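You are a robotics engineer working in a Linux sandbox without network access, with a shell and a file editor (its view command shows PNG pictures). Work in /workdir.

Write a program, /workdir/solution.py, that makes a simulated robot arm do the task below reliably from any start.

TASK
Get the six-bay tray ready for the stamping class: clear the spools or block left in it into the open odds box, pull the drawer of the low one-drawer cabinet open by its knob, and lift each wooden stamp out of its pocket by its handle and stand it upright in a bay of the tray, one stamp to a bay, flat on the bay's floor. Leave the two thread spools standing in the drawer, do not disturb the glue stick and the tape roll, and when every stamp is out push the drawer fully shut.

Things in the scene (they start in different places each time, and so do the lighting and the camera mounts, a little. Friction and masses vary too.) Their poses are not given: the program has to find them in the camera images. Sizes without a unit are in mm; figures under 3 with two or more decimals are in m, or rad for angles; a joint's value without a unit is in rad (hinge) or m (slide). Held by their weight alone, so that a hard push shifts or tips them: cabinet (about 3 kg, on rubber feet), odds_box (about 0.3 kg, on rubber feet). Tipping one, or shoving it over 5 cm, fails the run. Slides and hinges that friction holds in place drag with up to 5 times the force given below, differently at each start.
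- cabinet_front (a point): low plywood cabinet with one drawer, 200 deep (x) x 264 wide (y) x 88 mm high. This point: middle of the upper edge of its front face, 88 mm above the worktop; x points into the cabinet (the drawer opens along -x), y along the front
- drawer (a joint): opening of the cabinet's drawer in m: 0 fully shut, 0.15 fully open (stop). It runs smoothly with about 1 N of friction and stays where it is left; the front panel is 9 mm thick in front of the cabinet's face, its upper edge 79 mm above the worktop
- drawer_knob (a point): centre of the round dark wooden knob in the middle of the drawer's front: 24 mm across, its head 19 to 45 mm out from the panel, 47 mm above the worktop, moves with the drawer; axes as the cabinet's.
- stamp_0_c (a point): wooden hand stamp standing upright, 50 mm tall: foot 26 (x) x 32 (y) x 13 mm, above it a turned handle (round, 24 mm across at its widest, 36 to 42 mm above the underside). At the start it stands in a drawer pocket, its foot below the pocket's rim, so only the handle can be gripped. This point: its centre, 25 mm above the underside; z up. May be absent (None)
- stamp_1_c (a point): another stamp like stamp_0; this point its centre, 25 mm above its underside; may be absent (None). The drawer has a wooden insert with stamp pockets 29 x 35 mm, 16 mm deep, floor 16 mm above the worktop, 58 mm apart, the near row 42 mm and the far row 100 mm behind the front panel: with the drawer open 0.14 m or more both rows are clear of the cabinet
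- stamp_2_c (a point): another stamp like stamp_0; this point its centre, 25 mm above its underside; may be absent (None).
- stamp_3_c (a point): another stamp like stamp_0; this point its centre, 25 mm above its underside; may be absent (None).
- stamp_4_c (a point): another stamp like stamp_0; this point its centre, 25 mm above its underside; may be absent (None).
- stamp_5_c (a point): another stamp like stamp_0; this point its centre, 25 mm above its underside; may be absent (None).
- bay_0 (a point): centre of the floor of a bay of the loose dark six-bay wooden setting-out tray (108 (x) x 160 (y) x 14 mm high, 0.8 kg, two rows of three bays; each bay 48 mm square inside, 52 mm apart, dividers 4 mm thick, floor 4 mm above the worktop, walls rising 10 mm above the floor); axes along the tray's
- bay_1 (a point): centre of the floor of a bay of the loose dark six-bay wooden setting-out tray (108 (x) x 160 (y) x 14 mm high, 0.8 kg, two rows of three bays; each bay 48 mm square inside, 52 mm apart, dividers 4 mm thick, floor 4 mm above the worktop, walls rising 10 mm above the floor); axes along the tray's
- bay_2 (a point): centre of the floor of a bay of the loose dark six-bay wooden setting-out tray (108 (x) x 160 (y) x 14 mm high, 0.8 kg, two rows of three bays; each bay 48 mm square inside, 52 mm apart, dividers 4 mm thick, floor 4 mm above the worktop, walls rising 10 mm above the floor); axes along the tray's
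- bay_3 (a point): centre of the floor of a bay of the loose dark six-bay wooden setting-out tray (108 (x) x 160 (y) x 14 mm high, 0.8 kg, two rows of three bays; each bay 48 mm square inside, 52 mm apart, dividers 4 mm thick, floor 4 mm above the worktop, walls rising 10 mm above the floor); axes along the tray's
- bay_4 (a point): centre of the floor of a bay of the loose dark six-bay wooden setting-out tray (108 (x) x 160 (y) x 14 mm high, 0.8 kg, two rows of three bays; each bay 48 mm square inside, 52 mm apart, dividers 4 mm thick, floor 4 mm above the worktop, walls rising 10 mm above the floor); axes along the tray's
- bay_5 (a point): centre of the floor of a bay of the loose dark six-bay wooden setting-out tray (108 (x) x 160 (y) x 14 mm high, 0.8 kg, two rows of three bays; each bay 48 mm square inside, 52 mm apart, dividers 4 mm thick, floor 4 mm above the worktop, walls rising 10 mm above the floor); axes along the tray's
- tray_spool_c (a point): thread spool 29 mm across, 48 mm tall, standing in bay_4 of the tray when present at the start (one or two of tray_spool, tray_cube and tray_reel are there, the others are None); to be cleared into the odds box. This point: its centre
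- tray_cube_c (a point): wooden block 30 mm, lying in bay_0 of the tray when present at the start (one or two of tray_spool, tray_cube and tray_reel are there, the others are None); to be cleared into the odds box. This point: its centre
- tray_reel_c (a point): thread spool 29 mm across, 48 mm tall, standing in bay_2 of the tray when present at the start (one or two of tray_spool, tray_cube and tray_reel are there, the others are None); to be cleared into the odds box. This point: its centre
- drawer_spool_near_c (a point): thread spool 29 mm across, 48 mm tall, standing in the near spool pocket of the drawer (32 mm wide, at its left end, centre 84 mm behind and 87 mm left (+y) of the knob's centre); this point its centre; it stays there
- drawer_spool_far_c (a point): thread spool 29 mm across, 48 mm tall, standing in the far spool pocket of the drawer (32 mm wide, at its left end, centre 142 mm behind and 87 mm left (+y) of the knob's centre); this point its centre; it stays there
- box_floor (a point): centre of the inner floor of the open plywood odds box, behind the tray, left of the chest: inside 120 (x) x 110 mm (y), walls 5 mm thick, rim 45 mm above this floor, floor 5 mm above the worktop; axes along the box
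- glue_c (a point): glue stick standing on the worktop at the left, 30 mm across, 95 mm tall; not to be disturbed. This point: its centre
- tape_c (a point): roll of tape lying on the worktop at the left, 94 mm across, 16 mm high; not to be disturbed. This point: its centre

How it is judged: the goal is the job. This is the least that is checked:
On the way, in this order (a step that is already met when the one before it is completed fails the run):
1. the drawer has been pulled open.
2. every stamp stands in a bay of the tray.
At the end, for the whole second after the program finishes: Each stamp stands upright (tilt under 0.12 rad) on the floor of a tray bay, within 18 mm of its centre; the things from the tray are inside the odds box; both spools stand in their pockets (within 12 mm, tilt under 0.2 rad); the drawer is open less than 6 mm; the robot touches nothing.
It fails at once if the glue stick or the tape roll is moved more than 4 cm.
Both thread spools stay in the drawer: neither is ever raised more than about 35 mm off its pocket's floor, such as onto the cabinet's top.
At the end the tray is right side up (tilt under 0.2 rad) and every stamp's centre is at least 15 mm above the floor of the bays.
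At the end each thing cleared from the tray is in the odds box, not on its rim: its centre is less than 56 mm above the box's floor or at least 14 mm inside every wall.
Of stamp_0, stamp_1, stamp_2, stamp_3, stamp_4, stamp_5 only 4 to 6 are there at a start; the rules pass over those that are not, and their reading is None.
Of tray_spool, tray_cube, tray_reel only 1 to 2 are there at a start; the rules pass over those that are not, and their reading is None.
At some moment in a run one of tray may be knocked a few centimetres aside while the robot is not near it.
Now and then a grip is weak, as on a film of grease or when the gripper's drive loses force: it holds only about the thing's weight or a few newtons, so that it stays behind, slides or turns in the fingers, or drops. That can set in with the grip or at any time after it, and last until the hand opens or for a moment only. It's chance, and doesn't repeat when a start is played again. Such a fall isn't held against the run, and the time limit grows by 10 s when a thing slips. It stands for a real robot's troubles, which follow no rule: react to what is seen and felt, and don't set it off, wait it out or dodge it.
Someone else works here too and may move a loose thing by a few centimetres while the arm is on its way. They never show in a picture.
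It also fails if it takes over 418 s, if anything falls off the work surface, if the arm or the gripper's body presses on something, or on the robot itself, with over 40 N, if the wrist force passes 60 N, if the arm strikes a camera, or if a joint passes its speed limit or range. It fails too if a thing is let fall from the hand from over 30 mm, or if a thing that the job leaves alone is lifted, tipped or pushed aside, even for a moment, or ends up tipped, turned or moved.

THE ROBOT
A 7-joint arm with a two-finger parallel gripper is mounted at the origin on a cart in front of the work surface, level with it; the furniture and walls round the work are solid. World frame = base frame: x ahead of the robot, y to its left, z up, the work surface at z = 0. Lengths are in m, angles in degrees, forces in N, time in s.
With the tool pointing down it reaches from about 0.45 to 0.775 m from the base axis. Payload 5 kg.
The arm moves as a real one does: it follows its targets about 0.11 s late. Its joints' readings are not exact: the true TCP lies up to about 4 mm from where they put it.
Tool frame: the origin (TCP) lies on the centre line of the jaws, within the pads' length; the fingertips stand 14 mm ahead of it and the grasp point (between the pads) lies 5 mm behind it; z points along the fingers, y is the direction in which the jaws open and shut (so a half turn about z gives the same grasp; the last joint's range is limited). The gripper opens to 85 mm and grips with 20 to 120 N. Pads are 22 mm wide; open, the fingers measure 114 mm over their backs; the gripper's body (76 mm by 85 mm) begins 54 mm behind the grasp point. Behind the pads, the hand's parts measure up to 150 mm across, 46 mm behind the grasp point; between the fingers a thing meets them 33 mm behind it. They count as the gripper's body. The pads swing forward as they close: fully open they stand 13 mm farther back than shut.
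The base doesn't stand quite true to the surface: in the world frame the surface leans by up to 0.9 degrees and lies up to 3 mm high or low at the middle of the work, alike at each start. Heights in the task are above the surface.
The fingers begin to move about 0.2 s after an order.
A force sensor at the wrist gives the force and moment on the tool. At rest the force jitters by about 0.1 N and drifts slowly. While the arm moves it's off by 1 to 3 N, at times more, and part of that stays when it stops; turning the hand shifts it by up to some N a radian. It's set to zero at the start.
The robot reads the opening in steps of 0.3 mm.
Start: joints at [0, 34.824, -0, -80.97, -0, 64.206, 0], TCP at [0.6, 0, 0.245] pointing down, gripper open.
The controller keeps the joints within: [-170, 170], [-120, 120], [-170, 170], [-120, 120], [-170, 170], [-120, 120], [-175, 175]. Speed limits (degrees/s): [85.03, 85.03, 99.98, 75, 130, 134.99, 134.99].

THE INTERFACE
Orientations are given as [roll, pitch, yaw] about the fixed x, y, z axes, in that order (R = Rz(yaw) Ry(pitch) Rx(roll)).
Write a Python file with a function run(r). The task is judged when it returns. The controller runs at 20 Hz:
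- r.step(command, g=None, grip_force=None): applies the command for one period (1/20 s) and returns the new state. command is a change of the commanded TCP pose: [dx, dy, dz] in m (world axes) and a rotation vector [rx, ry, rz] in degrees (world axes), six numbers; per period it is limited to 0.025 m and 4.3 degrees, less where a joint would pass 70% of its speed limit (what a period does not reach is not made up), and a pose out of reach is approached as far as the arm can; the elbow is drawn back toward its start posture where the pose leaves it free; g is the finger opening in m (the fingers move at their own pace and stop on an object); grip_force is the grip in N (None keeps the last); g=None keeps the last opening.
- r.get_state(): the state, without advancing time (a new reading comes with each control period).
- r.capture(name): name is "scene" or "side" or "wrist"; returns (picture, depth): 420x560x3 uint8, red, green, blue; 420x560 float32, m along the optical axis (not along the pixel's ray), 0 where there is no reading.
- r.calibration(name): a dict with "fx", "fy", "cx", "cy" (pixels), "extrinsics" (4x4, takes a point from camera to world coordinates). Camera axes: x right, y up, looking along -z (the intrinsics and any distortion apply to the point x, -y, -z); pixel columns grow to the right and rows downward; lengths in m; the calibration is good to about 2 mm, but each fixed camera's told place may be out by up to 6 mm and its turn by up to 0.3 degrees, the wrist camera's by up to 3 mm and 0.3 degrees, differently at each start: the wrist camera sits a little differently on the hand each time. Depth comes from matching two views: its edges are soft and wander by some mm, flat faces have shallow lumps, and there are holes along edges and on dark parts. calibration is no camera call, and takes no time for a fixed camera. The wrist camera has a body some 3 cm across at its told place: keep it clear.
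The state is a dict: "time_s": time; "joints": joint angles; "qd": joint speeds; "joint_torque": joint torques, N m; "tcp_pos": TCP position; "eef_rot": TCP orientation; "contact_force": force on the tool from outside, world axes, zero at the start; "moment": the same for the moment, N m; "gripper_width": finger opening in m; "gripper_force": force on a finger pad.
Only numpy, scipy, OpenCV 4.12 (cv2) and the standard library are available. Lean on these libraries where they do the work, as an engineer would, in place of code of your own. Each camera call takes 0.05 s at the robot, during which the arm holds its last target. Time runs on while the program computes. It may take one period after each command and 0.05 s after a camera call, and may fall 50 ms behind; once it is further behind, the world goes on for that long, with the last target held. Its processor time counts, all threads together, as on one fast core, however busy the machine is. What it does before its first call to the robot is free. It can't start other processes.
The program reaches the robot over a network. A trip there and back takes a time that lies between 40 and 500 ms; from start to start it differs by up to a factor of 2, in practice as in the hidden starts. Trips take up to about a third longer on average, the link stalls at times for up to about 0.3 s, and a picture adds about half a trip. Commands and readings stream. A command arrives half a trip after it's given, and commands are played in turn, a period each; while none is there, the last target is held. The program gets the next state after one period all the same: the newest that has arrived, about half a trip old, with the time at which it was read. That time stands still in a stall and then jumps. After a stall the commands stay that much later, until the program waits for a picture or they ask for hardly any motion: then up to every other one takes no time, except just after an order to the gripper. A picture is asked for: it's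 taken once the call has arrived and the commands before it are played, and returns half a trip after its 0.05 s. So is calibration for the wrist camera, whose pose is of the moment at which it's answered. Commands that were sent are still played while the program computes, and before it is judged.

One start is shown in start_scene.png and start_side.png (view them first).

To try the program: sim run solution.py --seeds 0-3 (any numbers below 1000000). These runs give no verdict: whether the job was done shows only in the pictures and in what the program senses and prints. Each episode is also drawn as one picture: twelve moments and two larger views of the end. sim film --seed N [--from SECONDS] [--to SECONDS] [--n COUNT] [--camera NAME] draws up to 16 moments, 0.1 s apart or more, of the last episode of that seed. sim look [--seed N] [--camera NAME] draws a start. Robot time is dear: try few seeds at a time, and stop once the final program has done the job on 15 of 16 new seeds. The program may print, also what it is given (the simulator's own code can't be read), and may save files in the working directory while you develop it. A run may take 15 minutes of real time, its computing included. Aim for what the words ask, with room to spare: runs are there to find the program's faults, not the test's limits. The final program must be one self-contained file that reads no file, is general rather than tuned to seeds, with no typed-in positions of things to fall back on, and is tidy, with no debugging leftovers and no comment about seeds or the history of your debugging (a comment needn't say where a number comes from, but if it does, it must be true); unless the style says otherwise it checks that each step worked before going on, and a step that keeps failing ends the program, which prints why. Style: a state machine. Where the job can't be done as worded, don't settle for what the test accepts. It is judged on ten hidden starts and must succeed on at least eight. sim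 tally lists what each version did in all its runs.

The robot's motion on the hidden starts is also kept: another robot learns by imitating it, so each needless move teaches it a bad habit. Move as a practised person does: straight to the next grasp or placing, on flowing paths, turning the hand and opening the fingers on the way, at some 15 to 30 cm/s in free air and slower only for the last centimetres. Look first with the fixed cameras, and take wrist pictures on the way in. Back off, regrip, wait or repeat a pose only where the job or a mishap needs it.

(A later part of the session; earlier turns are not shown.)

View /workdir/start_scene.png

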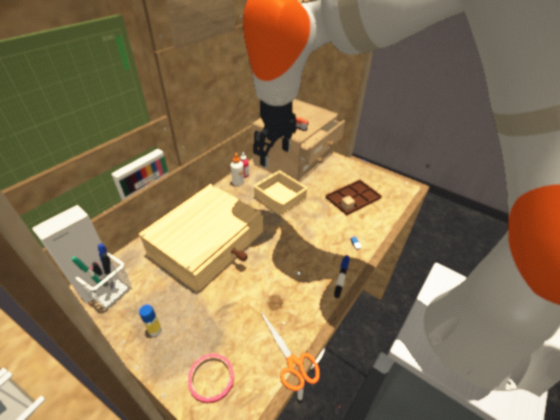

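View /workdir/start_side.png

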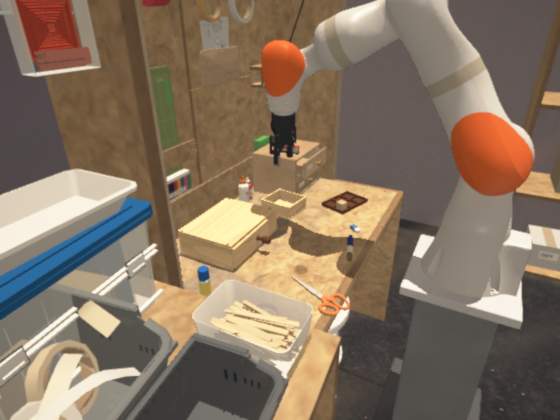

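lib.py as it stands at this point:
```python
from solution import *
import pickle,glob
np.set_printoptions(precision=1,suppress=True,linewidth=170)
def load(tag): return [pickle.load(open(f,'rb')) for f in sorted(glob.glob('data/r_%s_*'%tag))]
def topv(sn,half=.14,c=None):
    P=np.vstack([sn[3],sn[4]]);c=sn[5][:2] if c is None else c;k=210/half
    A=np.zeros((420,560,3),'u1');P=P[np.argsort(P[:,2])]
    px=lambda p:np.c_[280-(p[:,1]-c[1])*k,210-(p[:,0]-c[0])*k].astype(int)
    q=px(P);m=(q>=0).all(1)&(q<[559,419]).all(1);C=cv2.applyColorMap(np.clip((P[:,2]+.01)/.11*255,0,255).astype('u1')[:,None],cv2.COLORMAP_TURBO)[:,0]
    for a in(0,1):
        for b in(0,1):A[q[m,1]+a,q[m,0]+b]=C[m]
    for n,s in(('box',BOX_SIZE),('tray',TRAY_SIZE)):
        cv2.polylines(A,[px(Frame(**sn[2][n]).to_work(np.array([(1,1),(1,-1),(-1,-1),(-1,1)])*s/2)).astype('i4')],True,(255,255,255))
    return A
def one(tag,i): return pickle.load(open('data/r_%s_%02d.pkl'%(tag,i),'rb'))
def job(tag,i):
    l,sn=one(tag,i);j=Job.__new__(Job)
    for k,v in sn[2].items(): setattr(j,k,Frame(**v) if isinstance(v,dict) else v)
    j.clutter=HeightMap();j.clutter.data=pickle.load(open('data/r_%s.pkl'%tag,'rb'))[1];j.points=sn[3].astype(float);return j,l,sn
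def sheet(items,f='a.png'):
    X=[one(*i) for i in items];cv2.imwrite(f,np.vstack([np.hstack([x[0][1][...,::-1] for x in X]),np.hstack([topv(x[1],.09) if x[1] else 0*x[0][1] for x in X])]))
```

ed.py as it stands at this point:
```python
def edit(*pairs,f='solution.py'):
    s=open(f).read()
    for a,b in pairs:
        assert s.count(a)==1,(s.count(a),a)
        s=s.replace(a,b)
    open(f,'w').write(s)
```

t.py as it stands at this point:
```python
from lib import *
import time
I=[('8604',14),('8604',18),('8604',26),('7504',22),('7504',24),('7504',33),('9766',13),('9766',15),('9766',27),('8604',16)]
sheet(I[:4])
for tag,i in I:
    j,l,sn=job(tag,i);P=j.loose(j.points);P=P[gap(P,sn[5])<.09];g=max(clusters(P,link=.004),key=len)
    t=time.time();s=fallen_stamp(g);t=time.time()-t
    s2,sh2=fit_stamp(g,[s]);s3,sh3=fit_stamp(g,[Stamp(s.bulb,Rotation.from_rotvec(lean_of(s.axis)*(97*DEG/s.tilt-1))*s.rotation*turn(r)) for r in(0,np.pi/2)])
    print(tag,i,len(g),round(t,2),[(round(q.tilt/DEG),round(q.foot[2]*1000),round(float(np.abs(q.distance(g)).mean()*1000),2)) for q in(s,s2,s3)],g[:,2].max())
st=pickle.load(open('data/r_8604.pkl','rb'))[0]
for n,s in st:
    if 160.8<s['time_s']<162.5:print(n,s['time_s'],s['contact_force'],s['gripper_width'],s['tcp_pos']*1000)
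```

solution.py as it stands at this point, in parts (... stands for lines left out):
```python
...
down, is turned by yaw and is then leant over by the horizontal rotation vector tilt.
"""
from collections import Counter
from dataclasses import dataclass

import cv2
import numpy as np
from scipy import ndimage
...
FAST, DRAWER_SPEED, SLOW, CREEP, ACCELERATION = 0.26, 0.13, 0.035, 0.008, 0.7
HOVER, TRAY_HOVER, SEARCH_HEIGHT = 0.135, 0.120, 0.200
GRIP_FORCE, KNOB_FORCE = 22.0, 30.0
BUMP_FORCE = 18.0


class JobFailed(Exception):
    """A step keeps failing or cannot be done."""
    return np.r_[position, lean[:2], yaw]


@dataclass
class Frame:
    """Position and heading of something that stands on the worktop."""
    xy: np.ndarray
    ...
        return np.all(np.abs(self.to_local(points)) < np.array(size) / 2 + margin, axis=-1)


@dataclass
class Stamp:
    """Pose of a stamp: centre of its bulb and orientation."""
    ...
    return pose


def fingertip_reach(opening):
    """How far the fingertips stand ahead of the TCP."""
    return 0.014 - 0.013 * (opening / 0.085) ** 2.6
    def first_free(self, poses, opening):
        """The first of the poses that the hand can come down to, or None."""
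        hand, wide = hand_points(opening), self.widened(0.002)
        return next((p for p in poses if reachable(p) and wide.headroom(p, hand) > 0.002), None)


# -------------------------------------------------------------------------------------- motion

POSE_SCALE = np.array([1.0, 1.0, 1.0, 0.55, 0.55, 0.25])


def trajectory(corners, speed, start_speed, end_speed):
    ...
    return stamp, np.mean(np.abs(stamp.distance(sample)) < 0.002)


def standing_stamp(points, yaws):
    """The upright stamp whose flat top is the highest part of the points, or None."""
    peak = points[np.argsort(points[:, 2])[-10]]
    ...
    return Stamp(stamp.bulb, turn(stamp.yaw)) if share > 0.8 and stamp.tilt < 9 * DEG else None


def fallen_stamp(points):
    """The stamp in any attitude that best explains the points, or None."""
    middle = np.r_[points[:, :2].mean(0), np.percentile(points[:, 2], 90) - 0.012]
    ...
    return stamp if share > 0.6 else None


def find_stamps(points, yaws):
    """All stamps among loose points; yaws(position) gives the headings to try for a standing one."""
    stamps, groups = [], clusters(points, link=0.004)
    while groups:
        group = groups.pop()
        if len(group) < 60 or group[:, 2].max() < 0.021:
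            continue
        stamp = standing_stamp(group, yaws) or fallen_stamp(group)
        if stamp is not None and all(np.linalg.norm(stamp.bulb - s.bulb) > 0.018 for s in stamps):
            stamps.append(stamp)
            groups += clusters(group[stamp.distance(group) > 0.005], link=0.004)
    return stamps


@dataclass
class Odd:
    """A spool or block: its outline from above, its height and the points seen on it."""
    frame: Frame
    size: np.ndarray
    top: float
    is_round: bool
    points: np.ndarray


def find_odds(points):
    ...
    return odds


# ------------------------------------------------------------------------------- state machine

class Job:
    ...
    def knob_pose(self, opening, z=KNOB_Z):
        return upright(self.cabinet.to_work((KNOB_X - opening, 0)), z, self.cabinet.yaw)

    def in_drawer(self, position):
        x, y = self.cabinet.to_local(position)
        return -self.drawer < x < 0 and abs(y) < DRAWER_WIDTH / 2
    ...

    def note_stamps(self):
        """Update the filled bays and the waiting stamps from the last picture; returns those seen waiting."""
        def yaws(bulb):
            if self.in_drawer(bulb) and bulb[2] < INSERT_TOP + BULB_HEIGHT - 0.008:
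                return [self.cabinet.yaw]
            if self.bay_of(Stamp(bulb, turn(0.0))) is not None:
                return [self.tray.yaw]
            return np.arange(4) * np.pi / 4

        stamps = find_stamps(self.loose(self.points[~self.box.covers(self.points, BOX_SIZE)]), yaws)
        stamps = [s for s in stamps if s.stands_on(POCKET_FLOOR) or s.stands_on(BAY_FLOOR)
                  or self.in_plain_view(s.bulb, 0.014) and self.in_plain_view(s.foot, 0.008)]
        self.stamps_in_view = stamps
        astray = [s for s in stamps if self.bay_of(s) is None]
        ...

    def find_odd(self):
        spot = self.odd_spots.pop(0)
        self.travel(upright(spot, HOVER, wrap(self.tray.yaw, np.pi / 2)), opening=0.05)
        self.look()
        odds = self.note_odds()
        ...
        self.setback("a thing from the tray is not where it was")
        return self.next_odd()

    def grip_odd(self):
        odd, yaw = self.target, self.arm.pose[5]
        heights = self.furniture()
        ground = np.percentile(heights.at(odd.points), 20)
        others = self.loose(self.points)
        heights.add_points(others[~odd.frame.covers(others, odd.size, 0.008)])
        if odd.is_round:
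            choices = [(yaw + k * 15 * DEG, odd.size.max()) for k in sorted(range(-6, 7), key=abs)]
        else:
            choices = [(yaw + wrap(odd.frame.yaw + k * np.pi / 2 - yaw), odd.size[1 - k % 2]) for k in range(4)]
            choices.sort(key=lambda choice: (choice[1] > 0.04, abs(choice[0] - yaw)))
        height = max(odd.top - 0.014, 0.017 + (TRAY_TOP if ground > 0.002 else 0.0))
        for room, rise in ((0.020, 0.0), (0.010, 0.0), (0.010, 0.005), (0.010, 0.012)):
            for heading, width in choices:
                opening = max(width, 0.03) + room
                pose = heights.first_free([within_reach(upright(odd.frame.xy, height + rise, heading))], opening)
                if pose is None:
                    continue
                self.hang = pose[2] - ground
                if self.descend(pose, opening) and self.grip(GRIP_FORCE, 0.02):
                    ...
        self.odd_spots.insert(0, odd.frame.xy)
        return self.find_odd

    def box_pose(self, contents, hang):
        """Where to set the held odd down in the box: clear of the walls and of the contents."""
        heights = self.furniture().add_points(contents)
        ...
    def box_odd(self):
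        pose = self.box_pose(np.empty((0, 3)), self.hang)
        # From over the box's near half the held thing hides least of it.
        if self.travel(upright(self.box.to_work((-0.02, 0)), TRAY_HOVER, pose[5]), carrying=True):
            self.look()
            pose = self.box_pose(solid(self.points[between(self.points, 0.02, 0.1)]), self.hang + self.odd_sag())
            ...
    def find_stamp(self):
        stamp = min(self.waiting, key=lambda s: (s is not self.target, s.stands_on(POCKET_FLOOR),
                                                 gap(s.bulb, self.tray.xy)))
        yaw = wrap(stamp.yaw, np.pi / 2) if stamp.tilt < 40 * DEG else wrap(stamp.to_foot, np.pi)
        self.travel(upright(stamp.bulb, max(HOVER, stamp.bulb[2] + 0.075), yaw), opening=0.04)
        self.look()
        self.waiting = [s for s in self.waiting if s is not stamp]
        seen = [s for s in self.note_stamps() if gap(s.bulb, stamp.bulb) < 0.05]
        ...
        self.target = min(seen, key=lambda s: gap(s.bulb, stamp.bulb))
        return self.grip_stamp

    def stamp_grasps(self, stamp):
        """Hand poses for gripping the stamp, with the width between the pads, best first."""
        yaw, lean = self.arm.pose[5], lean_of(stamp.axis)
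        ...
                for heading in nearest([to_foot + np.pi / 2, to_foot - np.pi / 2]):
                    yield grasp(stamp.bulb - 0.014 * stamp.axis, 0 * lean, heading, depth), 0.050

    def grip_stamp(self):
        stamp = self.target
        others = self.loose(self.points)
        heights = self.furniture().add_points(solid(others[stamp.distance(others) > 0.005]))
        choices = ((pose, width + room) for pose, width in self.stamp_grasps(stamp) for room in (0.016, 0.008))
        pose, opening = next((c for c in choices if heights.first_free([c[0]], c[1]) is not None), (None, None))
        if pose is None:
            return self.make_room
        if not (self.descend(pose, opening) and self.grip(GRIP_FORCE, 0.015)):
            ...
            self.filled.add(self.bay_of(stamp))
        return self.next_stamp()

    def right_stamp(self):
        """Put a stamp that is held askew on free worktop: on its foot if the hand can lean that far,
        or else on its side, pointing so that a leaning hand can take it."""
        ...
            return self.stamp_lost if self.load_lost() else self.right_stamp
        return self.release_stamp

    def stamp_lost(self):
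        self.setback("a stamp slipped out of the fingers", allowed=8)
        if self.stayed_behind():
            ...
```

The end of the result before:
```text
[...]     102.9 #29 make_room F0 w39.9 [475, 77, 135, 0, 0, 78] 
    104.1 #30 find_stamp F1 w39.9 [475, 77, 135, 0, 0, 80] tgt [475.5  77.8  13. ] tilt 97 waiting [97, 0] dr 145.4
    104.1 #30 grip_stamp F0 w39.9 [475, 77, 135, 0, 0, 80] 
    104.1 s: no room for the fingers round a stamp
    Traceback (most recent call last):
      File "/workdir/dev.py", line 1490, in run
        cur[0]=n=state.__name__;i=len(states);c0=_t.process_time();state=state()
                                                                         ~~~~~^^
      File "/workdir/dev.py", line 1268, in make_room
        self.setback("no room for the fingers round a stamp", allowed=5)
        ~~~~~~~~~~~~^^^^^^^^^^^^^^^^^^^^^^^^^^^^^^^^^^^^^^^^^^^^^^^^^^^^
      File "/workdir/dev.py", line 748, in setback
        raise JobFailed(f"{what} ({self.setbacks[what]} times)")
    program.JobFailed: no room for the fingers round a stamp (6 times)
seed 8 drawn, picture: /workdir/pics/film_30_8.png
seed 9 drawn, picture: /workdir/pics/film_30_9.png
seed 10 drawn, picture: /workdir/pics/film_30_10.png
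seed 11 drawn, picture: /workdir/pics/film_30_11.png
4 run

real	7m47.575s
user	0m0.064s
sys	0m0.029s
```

```bash
cd /workdir; python3 -c "
from lib import *
sheet([('1310',2),('1310',5),('7509',4),('3094',26)]);sheet([('4598',11),('4598',12),('4598',18),('3094',23)],'b.png')
j,_,_=job('1310',5);cv2.imwrite('c.png',cv2.resize(cv2.applyColorMap(np.clip(j.furniture().data[::-1,::-1]/.3*255,0,255).astype('u1'),cv2.COLORMAP_TURBO),None,fx=2,fy=2,interpolation=0))"
```

View /workdir/a.png

View /workdir/b.png

View /workdir/c.png

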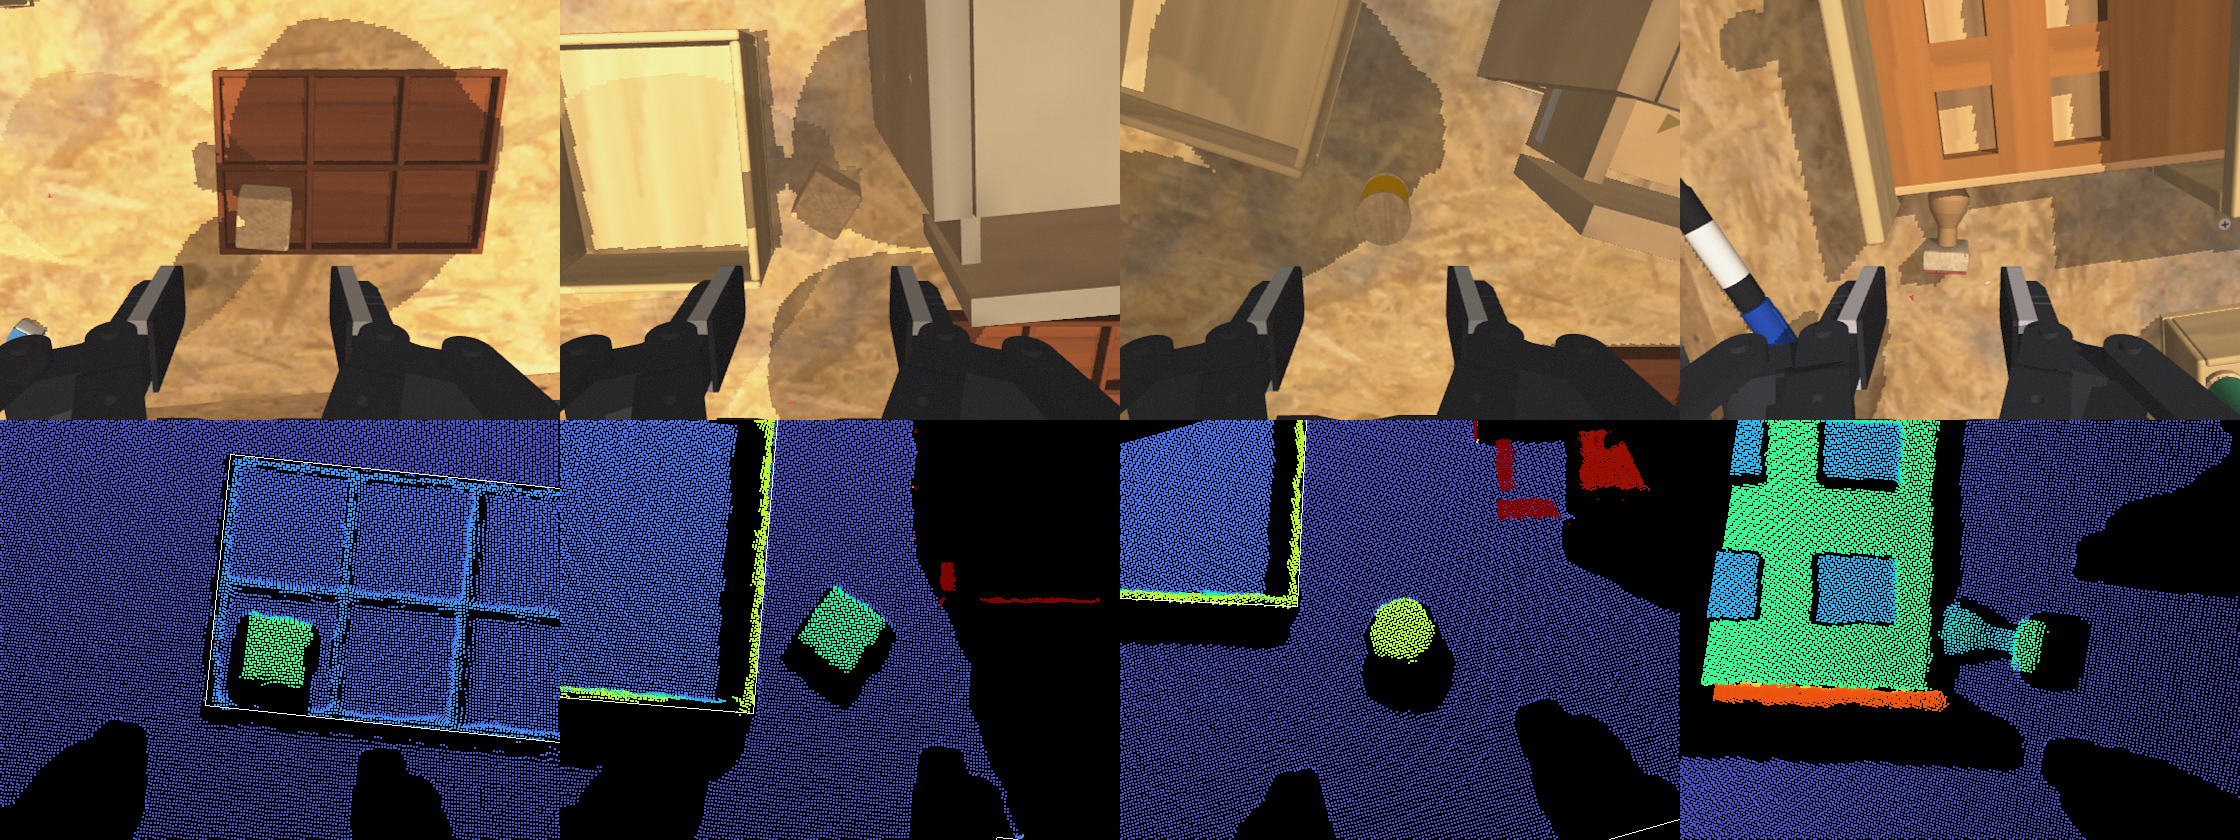

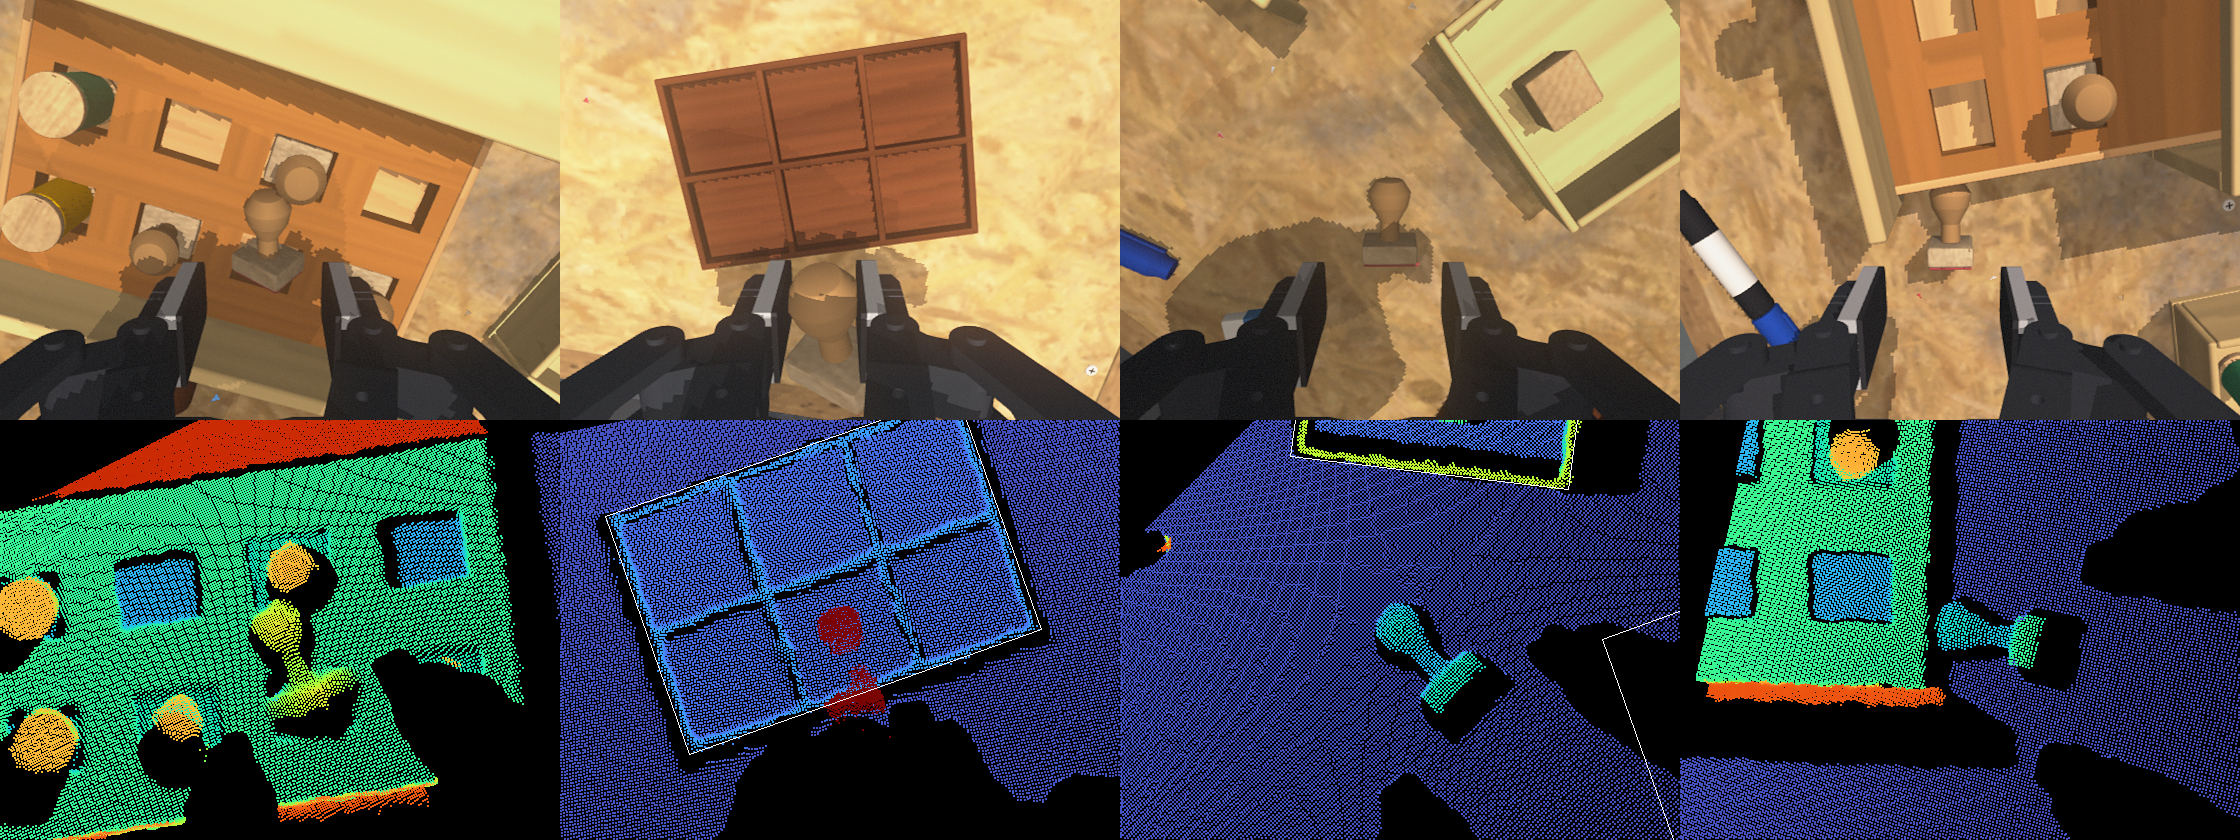

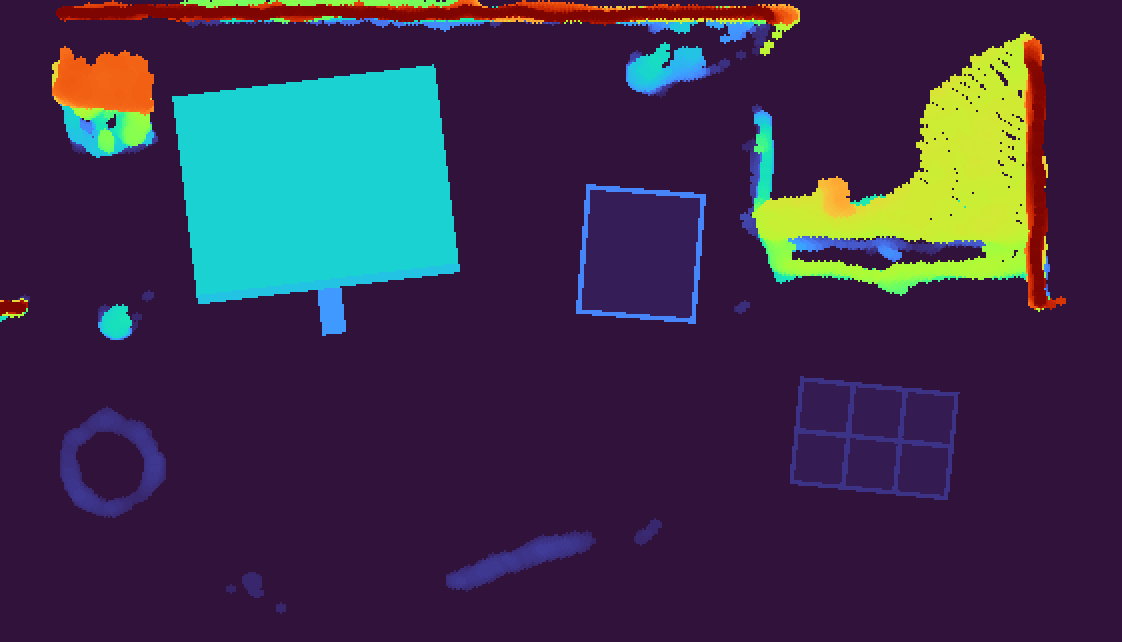

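```bash
cd /workdir; cat >> ed.py <<'E'
def swap(a,b,new,f='solution.py'):
    s=open(f).read();assert s.count(a)==1 and s.count(b)==1,(s.count(a),s.count(b))
    open(f,'w').write(s[:s.index(a)]+new+s[s.index(b):])
E
python3 - <<'E'
from ed import *
swap("def standing_stamp(","def fallen_stamp(",'''def summits(points):
    """The points that are the highest of their neighbourhood, highest first."""
    tops = points[points[:, 2] > HeightMap().add_points(points).widened(0.010).at(points) - 1e-6]
    return tops[np.argsort(-tops[:, 2])]


def standing_stamp(points, summit, yaws):
    """The upright stamp whose flat top is at the summit, or None."""
    top = points[(gap(points, summit) < 0.018) & between(points, summit[2] - 0.0045, summit[2] + 0.001)]
    bulb = np.r_[top[:, :2].mean(0), np.median(top[:, 2]) - BULB_TO_TOP]
    guesses = [Stamp(bulb, turn(yaw)) for yaw in yaws(bulb)]
    if len(top) < 25 or not guesses or not 0.005 < np.percentile(gap(top, bulb), 95) < 0.012:
        return None
    stamp, share = fit_stamp(points[gap(points, bulb) < 0.019], guesses)
    return Stamp(stamp.bulb, turn(stamp.yaw)) if share > 0.8 and stamp.tilt < 9 * DEG else None


''')
swap("def find_stamps(","@dataclass\nclass Odd",'''def find_stamps(points, yaws):
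    """All stamps among loose points; yaws(bulb) gives the headings in which one may stand there."""
    stamps, points = [], solid(points)
    for summit in summits(points):
        if all(gap(summit, s.bulb) > 0.02 for s in stamps):
            stamp = standing_stamp(points, summit, yaws)
            if stamp is not None:
                stamps.append(stamp)
    for stamp in stamps:
        points = points[stamp.distance(points) > 0.004]
    groups = clusters(points, link=0.005)
    while groups:
        group = groups.pop()
        if len(group) < 80 or group[:, 2].max() < 0.021:
            continue
        stamp = fallen_stamp(group)
        if stamp is not None and all(np.linalg.norm(stamp.bulb - s.bulb) > 0.018 for s in stamps):
            stamps.append(stamp)
            groups += clusters(group[stamp.distance(group) > 0.005], link=0.005)
    return stamps


''')
swap("        def yaws(bulb):","        stamps = find_stamps(self",'''        def yaws(bulb):
            stamp = Stamp(bulb, turn(0.0))
            if self.in_drawer(bulb) and stamp.stands_on(POCKET_FLOOR):
                return [self.cabinet.yaw]
            if self.bay_of(stamp) is not None:
                return [self.tray.yaw]
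            return np.arange(4) * np.pi / 4 if stamp.stands_on(ground.at(bulb)) else []

        ground = self.furniture().widened(0.008)
''')
edit(("def fingertip_reach(",'''def leans():
    """Ways to lean the hand past an obstacle, least first: about the jaws' axis, and a little across it."""
    choices = [(across * DEG, about * DEG) for across in (0, 12, -12) for about in (0, 15, -15, 30, -30, 42, -42)]
    return sorted(choices, key=lambda lean: 2 * abs(lean[0]) + abs(lean[1]))


def pinch(point, yaw, lean=(0.0, 0.0), depth=0.0):
    """The hand pose that has the point between the pads, depth ahead of the TCP; lean turns with the yaw."""
    pose = np.r_[point, turn(yaw).apply([*lean, 0.0])[:2], wrap(yaw)]
    if not np.any(lean):
        pose = within_reach(pose)
    rotation = rotation_of(pose)
    # A leaning pad grips with its lower corner, which keeps it off the ground.
    pose[:3] -= rotation.apply([-0.007 * rotation.as_matrix()[2, 0], 0.0, depth])
    return pose


def fingertip_reach('''),
("""> 0.002), None)
""",'''> 0.002), None)

    def first_grasp(self, grasps, rooms):
        """Of (pose, width) pairs, the first with room for the open fingers: its pose and opening."""
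        choices = ((pose, width + room) for pose, width in grasps for room in rooms)
        return next((c for c in choices if self.first_free([c[0]], c[1]) is not None), (None, None))
'''),
("""        choices = ((pose, width + room) for pose, width in self.stamp_grasps(stamp) for room in (0.016, 0.008))
        pose, opening = next((c for c in choices if heights.first_free([c[0]], c[1]) is not None), (None, None))
""","""        pose, opening = heights.first_grasp(stamp_grasps(stamp, self.arm.pose[5]), (0.016, 0.008))
"""),
("    def in_drawer(self",'''    def safe_height(self, xy, usual):
        """Height at which the hand is free to turn over a place, which is more than usual beside tall clutter."""
        around = block((-0.08, -0.08, 0), (0.08, 0.08, 0), 0.005)[:, :2]
        tallest = self.clutter.at(xy[:2] + around[np.linalg.norm(around, axis=1) < 0.08]).max()
        return max(usual, min(tallest + 0.02, SEARCH_HEIGHT))

    def in_drawer(self'''),
("upright(spot, HOVER, wrap","upright(spot, self.safe_height(spot, HOVER), wrap"),
("TRAY_HOVER, pose[5]), carrying=True):","TRAY_HOVER, pose[5]), carrying=True,\n                       clear=self.safe_height(self.arm.pose, TRAY_HOVER)):"),
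("""        yaw = wrap(stamp.yaw, np.pi / 2) if stamp.tilt < 40 * DEG else wrap(stamp.to_foot, np.pi)
        self.travel(upright(stamp.bulb, max(HOVER, stamp.bulb[2] + 0.075), yaw), opening=0.04)
""","""        now = self.arm.pose[5] / 4
        yaw = wrap(stamp.yaw, np.pi / 2) if stamp.tilt < 40 * DEG else now + wrap(stamp.to_foot - now, np.pi)
        height = self.safe_height(stamp.bulb, max(HOVER, stamp.bulb[2] + 0.075))
        middle = (stamp.bulb + stamp.foot) / 2 - turn(yaw).apply([0.012 * np.sin(stamp.tilt), 0, 0])
        self.travel(upright(middle, height, yaw), opening=0.04)
"""),
("# ------------------------------------------------------------------------------- state machine",'''# -------------------------------------------------------------------------------------- grasps

def nearest(yaws, yaw):
    return sorted(wrap(np.asarray(yaws)), key=lambda a: abs(a - yaw))


def odd_grasps(odd, height, yaw):
    """Hand poses for gripping a spool or block, with the width between the pads, best first."""
    if odd.is_round:
        sides = [(heading, odd.size.max()) for heading in nearest(yaw + np.arange(0, 360, 20) * DEG, yaw)]
    else:
        sides = [(wrap(odd.frame.yaw + k * np.pi / 2), odd.size[1 - k % 2]) for k in range(4)]
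        sides.sort(key=lambda side: (side[1] > 0.04, abs(side[0] - yaw)))
    for lean in leans():
        for heading, width in sides:
            for z in height + np.array([0.0, 0.005, 0.011]):
                if z < odd.top + 0.005:
                    yield pinch(np.r_[odd.frame.xy, z], heading, lean), max(width, 0.03)


def righting_grasps(stamp, yaw):
    """Grasps of a tilted stamp's bulb from which the hand can stand it up, by leaning the other way."""
    for heading in nearest([stamp.to_foot, stamp.to_foot + np.pi], yaw):
        to_handle = -np.cos(heading - stamp.to_foot)
        for angle in np.minimum(np.array([45, 37, 30, 15, 0]) * DEG, stamp.tilt):
            if stamp.tilt - angle < MOST_ASKEW - 2 * DEG:
                for depth in (0.001, 0.004, 0.007):
                    yield pinch(stamp.bulb, heading, (0.0, angle * to_handle), depth), BULB_WIDTH


def stamp_grasps(stamp, yaw):
    """Hand poses for gripping a stamp, with the width between the pads, best first."""
    if stamp.tilt < 40 * DEG:
        lean = lean_of(stamp.axis) * (stamp.tilt > 7 * DEG)
        for step in (90, 15):
            for heading in nearest(stamp.yaw + np.arange(0, 360, step) * DEG, yaw / 3):
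                yield pinch(stamp.bulb, heading, turn(-heading).apply(lean)[:2], -0.001), BULB_WIDTH
    yield from righting_grasps(stamp, yaw)
    # What is left are grasps that only get the stamp out of a tight place.
    across = turn(stamp.to_foot).apply([0.0, 1.0, 0.0])
    foot_width = 2 * np.abs(stamp.rotation.inv().apply(across)) @ FOOT_HALF + 0.002
    for lean in leans():
        for depth in (0.004, 0.008):
            for heading in nearest([stamp.to_foot, stamp.to_foot + np.pi], yaw):
                yield pinch(stamp.bulb, heading, lean, depth), BULB_WIDTH if stamp.tilt < 125 * DEG else foot_width
                if stamp.tilt > 60 * DEG:
                    yield pinch(stamp.foot, heading, lean, depth), foot_width
            for heading in nearest([stamp.to_foot + np.pi / 2, stamp.to_foot - np.pi / 2], yaw):
                if stamp.tilt < 20 * DEG:
                    yield pinch(stamp.bulb, heading, lean, depth), BULB_WIDTH
                elif abs(stamp.axis[2]) < 0.3:
                    yield pinch(stamp.bulb - 0.014 * stamp.axis, heading, lean, depth), 0.050


# ------------------------------------------------------------------------------- state machine'''),
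("BUMP_FORCE = 18.0\n","BUMP_FORCE = 18.0\nMOST_ASKEW = 66 * DEG   # a stamp that is more askew in the hand cannot be stood up in one go\n"),
)
swap("    def stamp_grasps(self","    def grip_stamp(self","")
swap("    def grip_odd(self","    def box_pose(self",'''    def grip_odd(self):
        odd, heights, others = self.target, self.furniture(), self.loose(self.points)
        ground = np.percentile(heights.at(odd.points), 20)
        heights.add_points(solid(others[~odd.frame.covers(others, odd.size, 0.008)]))
        height = max(odd.top - 0.014, 0.017 + (TRAY_TOP if ground > 0.002 else 0.0))
        pose, opening = heights.first_grasp(odd_grasps(odd, height, self.arm.pose[5]), (0.020, 0.010))
        if pose is None:
            self.setback("no room for the fingers round a thing from the tray", allowed=2)
        elif self.descend(pose, opening) and self.grip(GRIP_FORCE, 0.02):
            self.hang = pose[2] - ground
            return self.box_odd
        else:
            self.setback("a thing from the tray was not gripped")
            self.arm.open(opening)
        self.odd_spots.insert(0, odd.frame.xy)
        return self.find_odd

''')
swap("    def right_stamp(self","    def stamp_lost(self",'''    def worktop_poses(self, heights):
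        """Hand poses that put the held stamp on free worktop: on its foot if the hand can lean that far,
        or else on its side, pointing so that a leaning hand can take it up again."""
        middle = (self.tray.xy + self.cabinet.to_work((-self.drawer / 2, -0.06))) / 2
        spots = middle + block((-0.12, -0.12, 0), (0.12, 0.12, 0), 0.02)[:, :2]
        spots = sorted(spots[heights.widened(0.036).at(spots) < 0.002], key=lambda xy: gap(xy, middle))
        askew = np.linalg.norm(lean_of(-self.held.axis))
        foot = self.held.foot + self.held.rotation.apply(FOOT_HALF * block((-1, -1, -1), (1, 1, 1), 2))
        yaws = nearest(np.arange(-135, 121, 15) * DEG, self.arm.pose[5])

        def lowered(pose, xy):
            rotation = rotation_of(pose)
            centre = rotation.apply(self.held.bulb + self.held.foot) / 2
            lowest = min(rotation.apply(foot)[:, 2].min(), rotation.apply(self.held.bulb)[2] - BULB_WIDTH / 2)
            return np.r_[xy - centre[:2], 0.004 - lowest, pose[3:]]

        for stand in (True, False) if askew < MOST_ASKEW else (False,):
            for some_spots, yaw in product((spots[:6], spots[6:40]), yaws):
                pose = upright((0, 0), 0, yaw)
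                axis = rotation_of(pose).apply(self.held.axis)
                if stand:
                    # The stamp rocks upright by itself from a small tilt, which spares the hand some lean.
                    short = np.clip(askew - 42 * DEG, 0, 14 * DEG)
                    pose[3:5] = -lean_of(axis)[:2] * (1 - short / max(askew, 1e-6))
                lying = Rotation.from_euler("ZY", [np.arctan2(axis[1], axis[0]), 97 * DEG])
                for xy in some_spots:
                    left = Stamp(np.r_[xy + 0.016 * lying.apply(UP)[:2], BULB_WIDTH / 2], lying)
                    if stand or heights.first_grasp(righting_grasps(left, yaw), (0.016,))[0] is not None:
                        yield lowered(pose, xy)

    def right_stamp(self):
        heights = self.furniture()
        for k in self.filled:
            heights.draw(self.tray, BAYS[k], (BAY_SIZE, BAY_SIZE), BAY_FLOOR + BULB_HEIGHT + BULB_TO_TOP)
        for stamp in self.waiting:
            for part in (stamp.foot, stamp.bulb):
                heights.add_points(part + block((-0.018, -0.018, 0.018), (0.018, 0.018, 0.018), heights.cell))
        heights = heights.widened(0.008)
        pose = heights.first_free(self.worktop_poses(heights), self.grip_width + 0.014)
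        if pose is None:
            raise JobFailed("no room on the worktop to stand a stamp up")
        if not self.travel(at_height(pose, TRAY_HOVER), carrying=True, clear=self.safe_height(self.arm.pose, HOVER)):
            return self.stamp_lost
        if not self.descend(pose, carrying=True):
            return self.stamp_lost if self.load_lost() else self.right_stamp
        return self.release_stamp

''')
edit(("from dataclasses import dataclass\n","from dataclasses import dataclass\nfrom itertools import product\n"))
E
cat > t.py <<'E'
from lib import *
import time,types
def pp(p): return None if p is None else np.round(p*[1e3,1e3,1e3,57.3,57.3,57.3]).astype(int)
def mk(tag,i):
    j,l,sn=job(tag,i);j.arm=types.SimpleNamespace(pose=sn[5],measured_pose=sn[5],state=l[3]);j.setbacks=Counter();j.odd_spots=[];j.filled=set();j.waiting=[];j.in_plain_view=lambda *a:True;j.grip_width=.022
    def d(p,o=None,**k): print('   go',pp(p),o);j.arm.pose=p;return True
    j.descend=d;j.grip=lambda *a:True;j.travel=lambda *a,**k:True
    return j
if __name__=='__main__':
  for k in[('1310',2),('1310',5),('7509',4)]:
    j=mk(*k);t=time.time();j.target=j.note_odds()[0];print(k,j.safe_height(j.target.frame.xy,HOVER));j.grip_odd();print('   t',round(time.time()-t,2))
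  for k in[('4598',9),('4598',11),('4598',14),('4598',18),('3094',26),('3094',14),('3094',16),('8604',14),('8604',26),('7504',22),('7504',33),('9766',13),('9766',27)]:
    j=mk(*k);t=time.time();S=j.note_stamps();print(k,[(s.bulb*1000,round(s.tilt/DEG)) for s in S],round(time.time()-t,2));j.target=min(S,key=lambda s:gap(s.bulb,j.arm.pose));n=j.grip_stamp()
    if n==j.right_stamp:n()
    print('   t',round(time.time()-t,2),n.__name__)
  for n,s in pickle.load(open('data/r_3094.pkl','rb'))[0]:
    if 90<s['time_s']<93 and np.linalg.norm(s['contact_force'])>4:print(n,s['time_s'],s['contact_force'],s['gripper_width'])
E
export OPENBLAS_NUM_THREADS=1; python3 t.py
```

```text
('1310', 2) 0.135
   go [ 441 -259   31    0    0   -9] 0.05
   t 0.04
('1310', 5) 0.1874323
10.4 s: no room for the fingers round a thing from the tray
   t 0.9
('7509', 4) 0.17744161
   go [ 571 -172   34    0    0  116] 0.05
   t 0.14
('4598', 9) [(array([612.8, 132.7,  54.3]), 0), (array([547.3, 180.9,  54. ]), 0), (array([555.8, 124. ,  54.2]), 0), (array([564.7,  67. ,  53.9]), 0)] 0.1
   go [556 124  53   0   0   8] 0.04
   t 0.11 set_stamp
('4598', 11) [(array([547.1, 181.3,  54. ]), 0), (array([612.9, 133.2,  53.9]), 0), (array([586.8, 138.4,  43.9]), 78)] 0.44
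   go [559 125  45   0   0  26] 0.056946162494393375
   go [ 488 -116   32    0    0  105] None
   t 2.39 right_stamp
('4598', 14) [(array([512.9, -82.4,  12.4]), 92)] 0.51
   go [ 492 -106   18    0    0   49] 0.048509072033111035
   go [ 488 -117   21    0    0  105] None
   t 2.02 right_stamp
('4598', 18) [(array([484.6, -81.2,  12.3]), 92)] 0.4
   go [485 -81  16   0   0  44] 0.04
   go [480 -86  20   0   0 105] None
   t 2.08 right_stamp
('3094', 26) [(array([475.4,  77.6,  13.1]), 97)] 0.44
   go [ 469   47   21   15   -3 -101] 0.04306910372228333
   go [ 468  -72   32    0    0 -105] None
   t 0.63 right_stamp
('3094', 14) [(array([439. ,  -4.4,  13.2]), 97)] 0.43
   go [439  -4  17   0   0 -70] 0.04
   go [474 -41  20   0   0 -75] None
   t 0.52 right_stamp
('3094', 16) [(array([479.4, -53.7,  12.8]), 98)] 0.4
   go [479 -55  19 -36   7  80] 0.04
   go [478 -58  44  45 -12  75] None
   t 0.46 right_stamp
('8604', 14) [(array([ 460.4, -343.7,   13. ]), 109)] 0.66
   go [ 460 -344   17    0    0  -14] 0.04
   go [476 -86  20   0   0   0] None
   t 0.96 right_stamp
('8604', 26) [(array([ 368.8, -305.9,   17. ]), 99)] 0.45
   go [ 377 -275   30    0    0   76] 0.04461577069071774
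   go [465 -90  29   0   0  75] None
   t 0.58 right_stamp
('7504', 22) [(array([583.1, 151.6,  54.5]), 0), (array([522.1,  46.7,  13.1]), 97)] 0.51
   go [522  16  22  15   0 -91] 0.04256486043603364
   go [495 -99  32   0   0 -90] None
   t 0.83 right_stamp
('7504', 33) [(array([528.1, -64.2,  13.1]), 97)] 0.54
   go [528 -64  17   0   0  84] 0.04
   go [495 -82  20   0   0  90] None
   t 0.79 right_stamp
('9766', 13) [(array([ 464.2, -192.9,   12.8]), 98)] 0.62
   go [ 464 -193   19  -43  -14  108] 0.04
   go [455 -40  44  41  11 105] None
   t 0.72 right_stamp
('9766', 27) [(array([540. ,  -8.7,  12.7]), 98)] 0.7
   go [540  -9  17   0   0 -81] 0.04
   go [458 -51  20   0   0 -75] None
   t 0.88 right_stamp
grip_stamp 91.6167 [-6.7 -1.5 22.4] 0.031856999999999996
grip_stamp 91.6833 [-8.5 -2.  26.6] 0.031856999999999996
grip_stamp 91.725 [-8.3 -2.  26.3] 0.031856999999999996
grip_stamp 91.775 [-8.1 -1.8 26. ] 0.031856999999999996
grip_stamp 91.8167 [0.  0.5 5.1] 0.030708999999999997
grip_stamp 91.8833 [-0.2  0.4  6.8] 0.022673
grip_stamp 91.9167 [-0.2  0.4  7. ] 0.022386
set_stamp 91.9583 [-0.3  0.4  6.9] 0.022386
set_stamp 92.0167 [-0.1  0.4  7. ] 0.022386
set_stamp 92.0833 [-0.2  0.4  7. ] 0.022386
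set_stamp 92.125 [-0.1  0.3  7.1] 0.022386
set_stamp 92.1833 [-0.2  0.4  7.3] 0.022386
set_stamp 92.225 [-0.2  0.4  7.2] 0.022386
set_stamp 92.2833 [0.2 0.5 4.9] 0.022386
```

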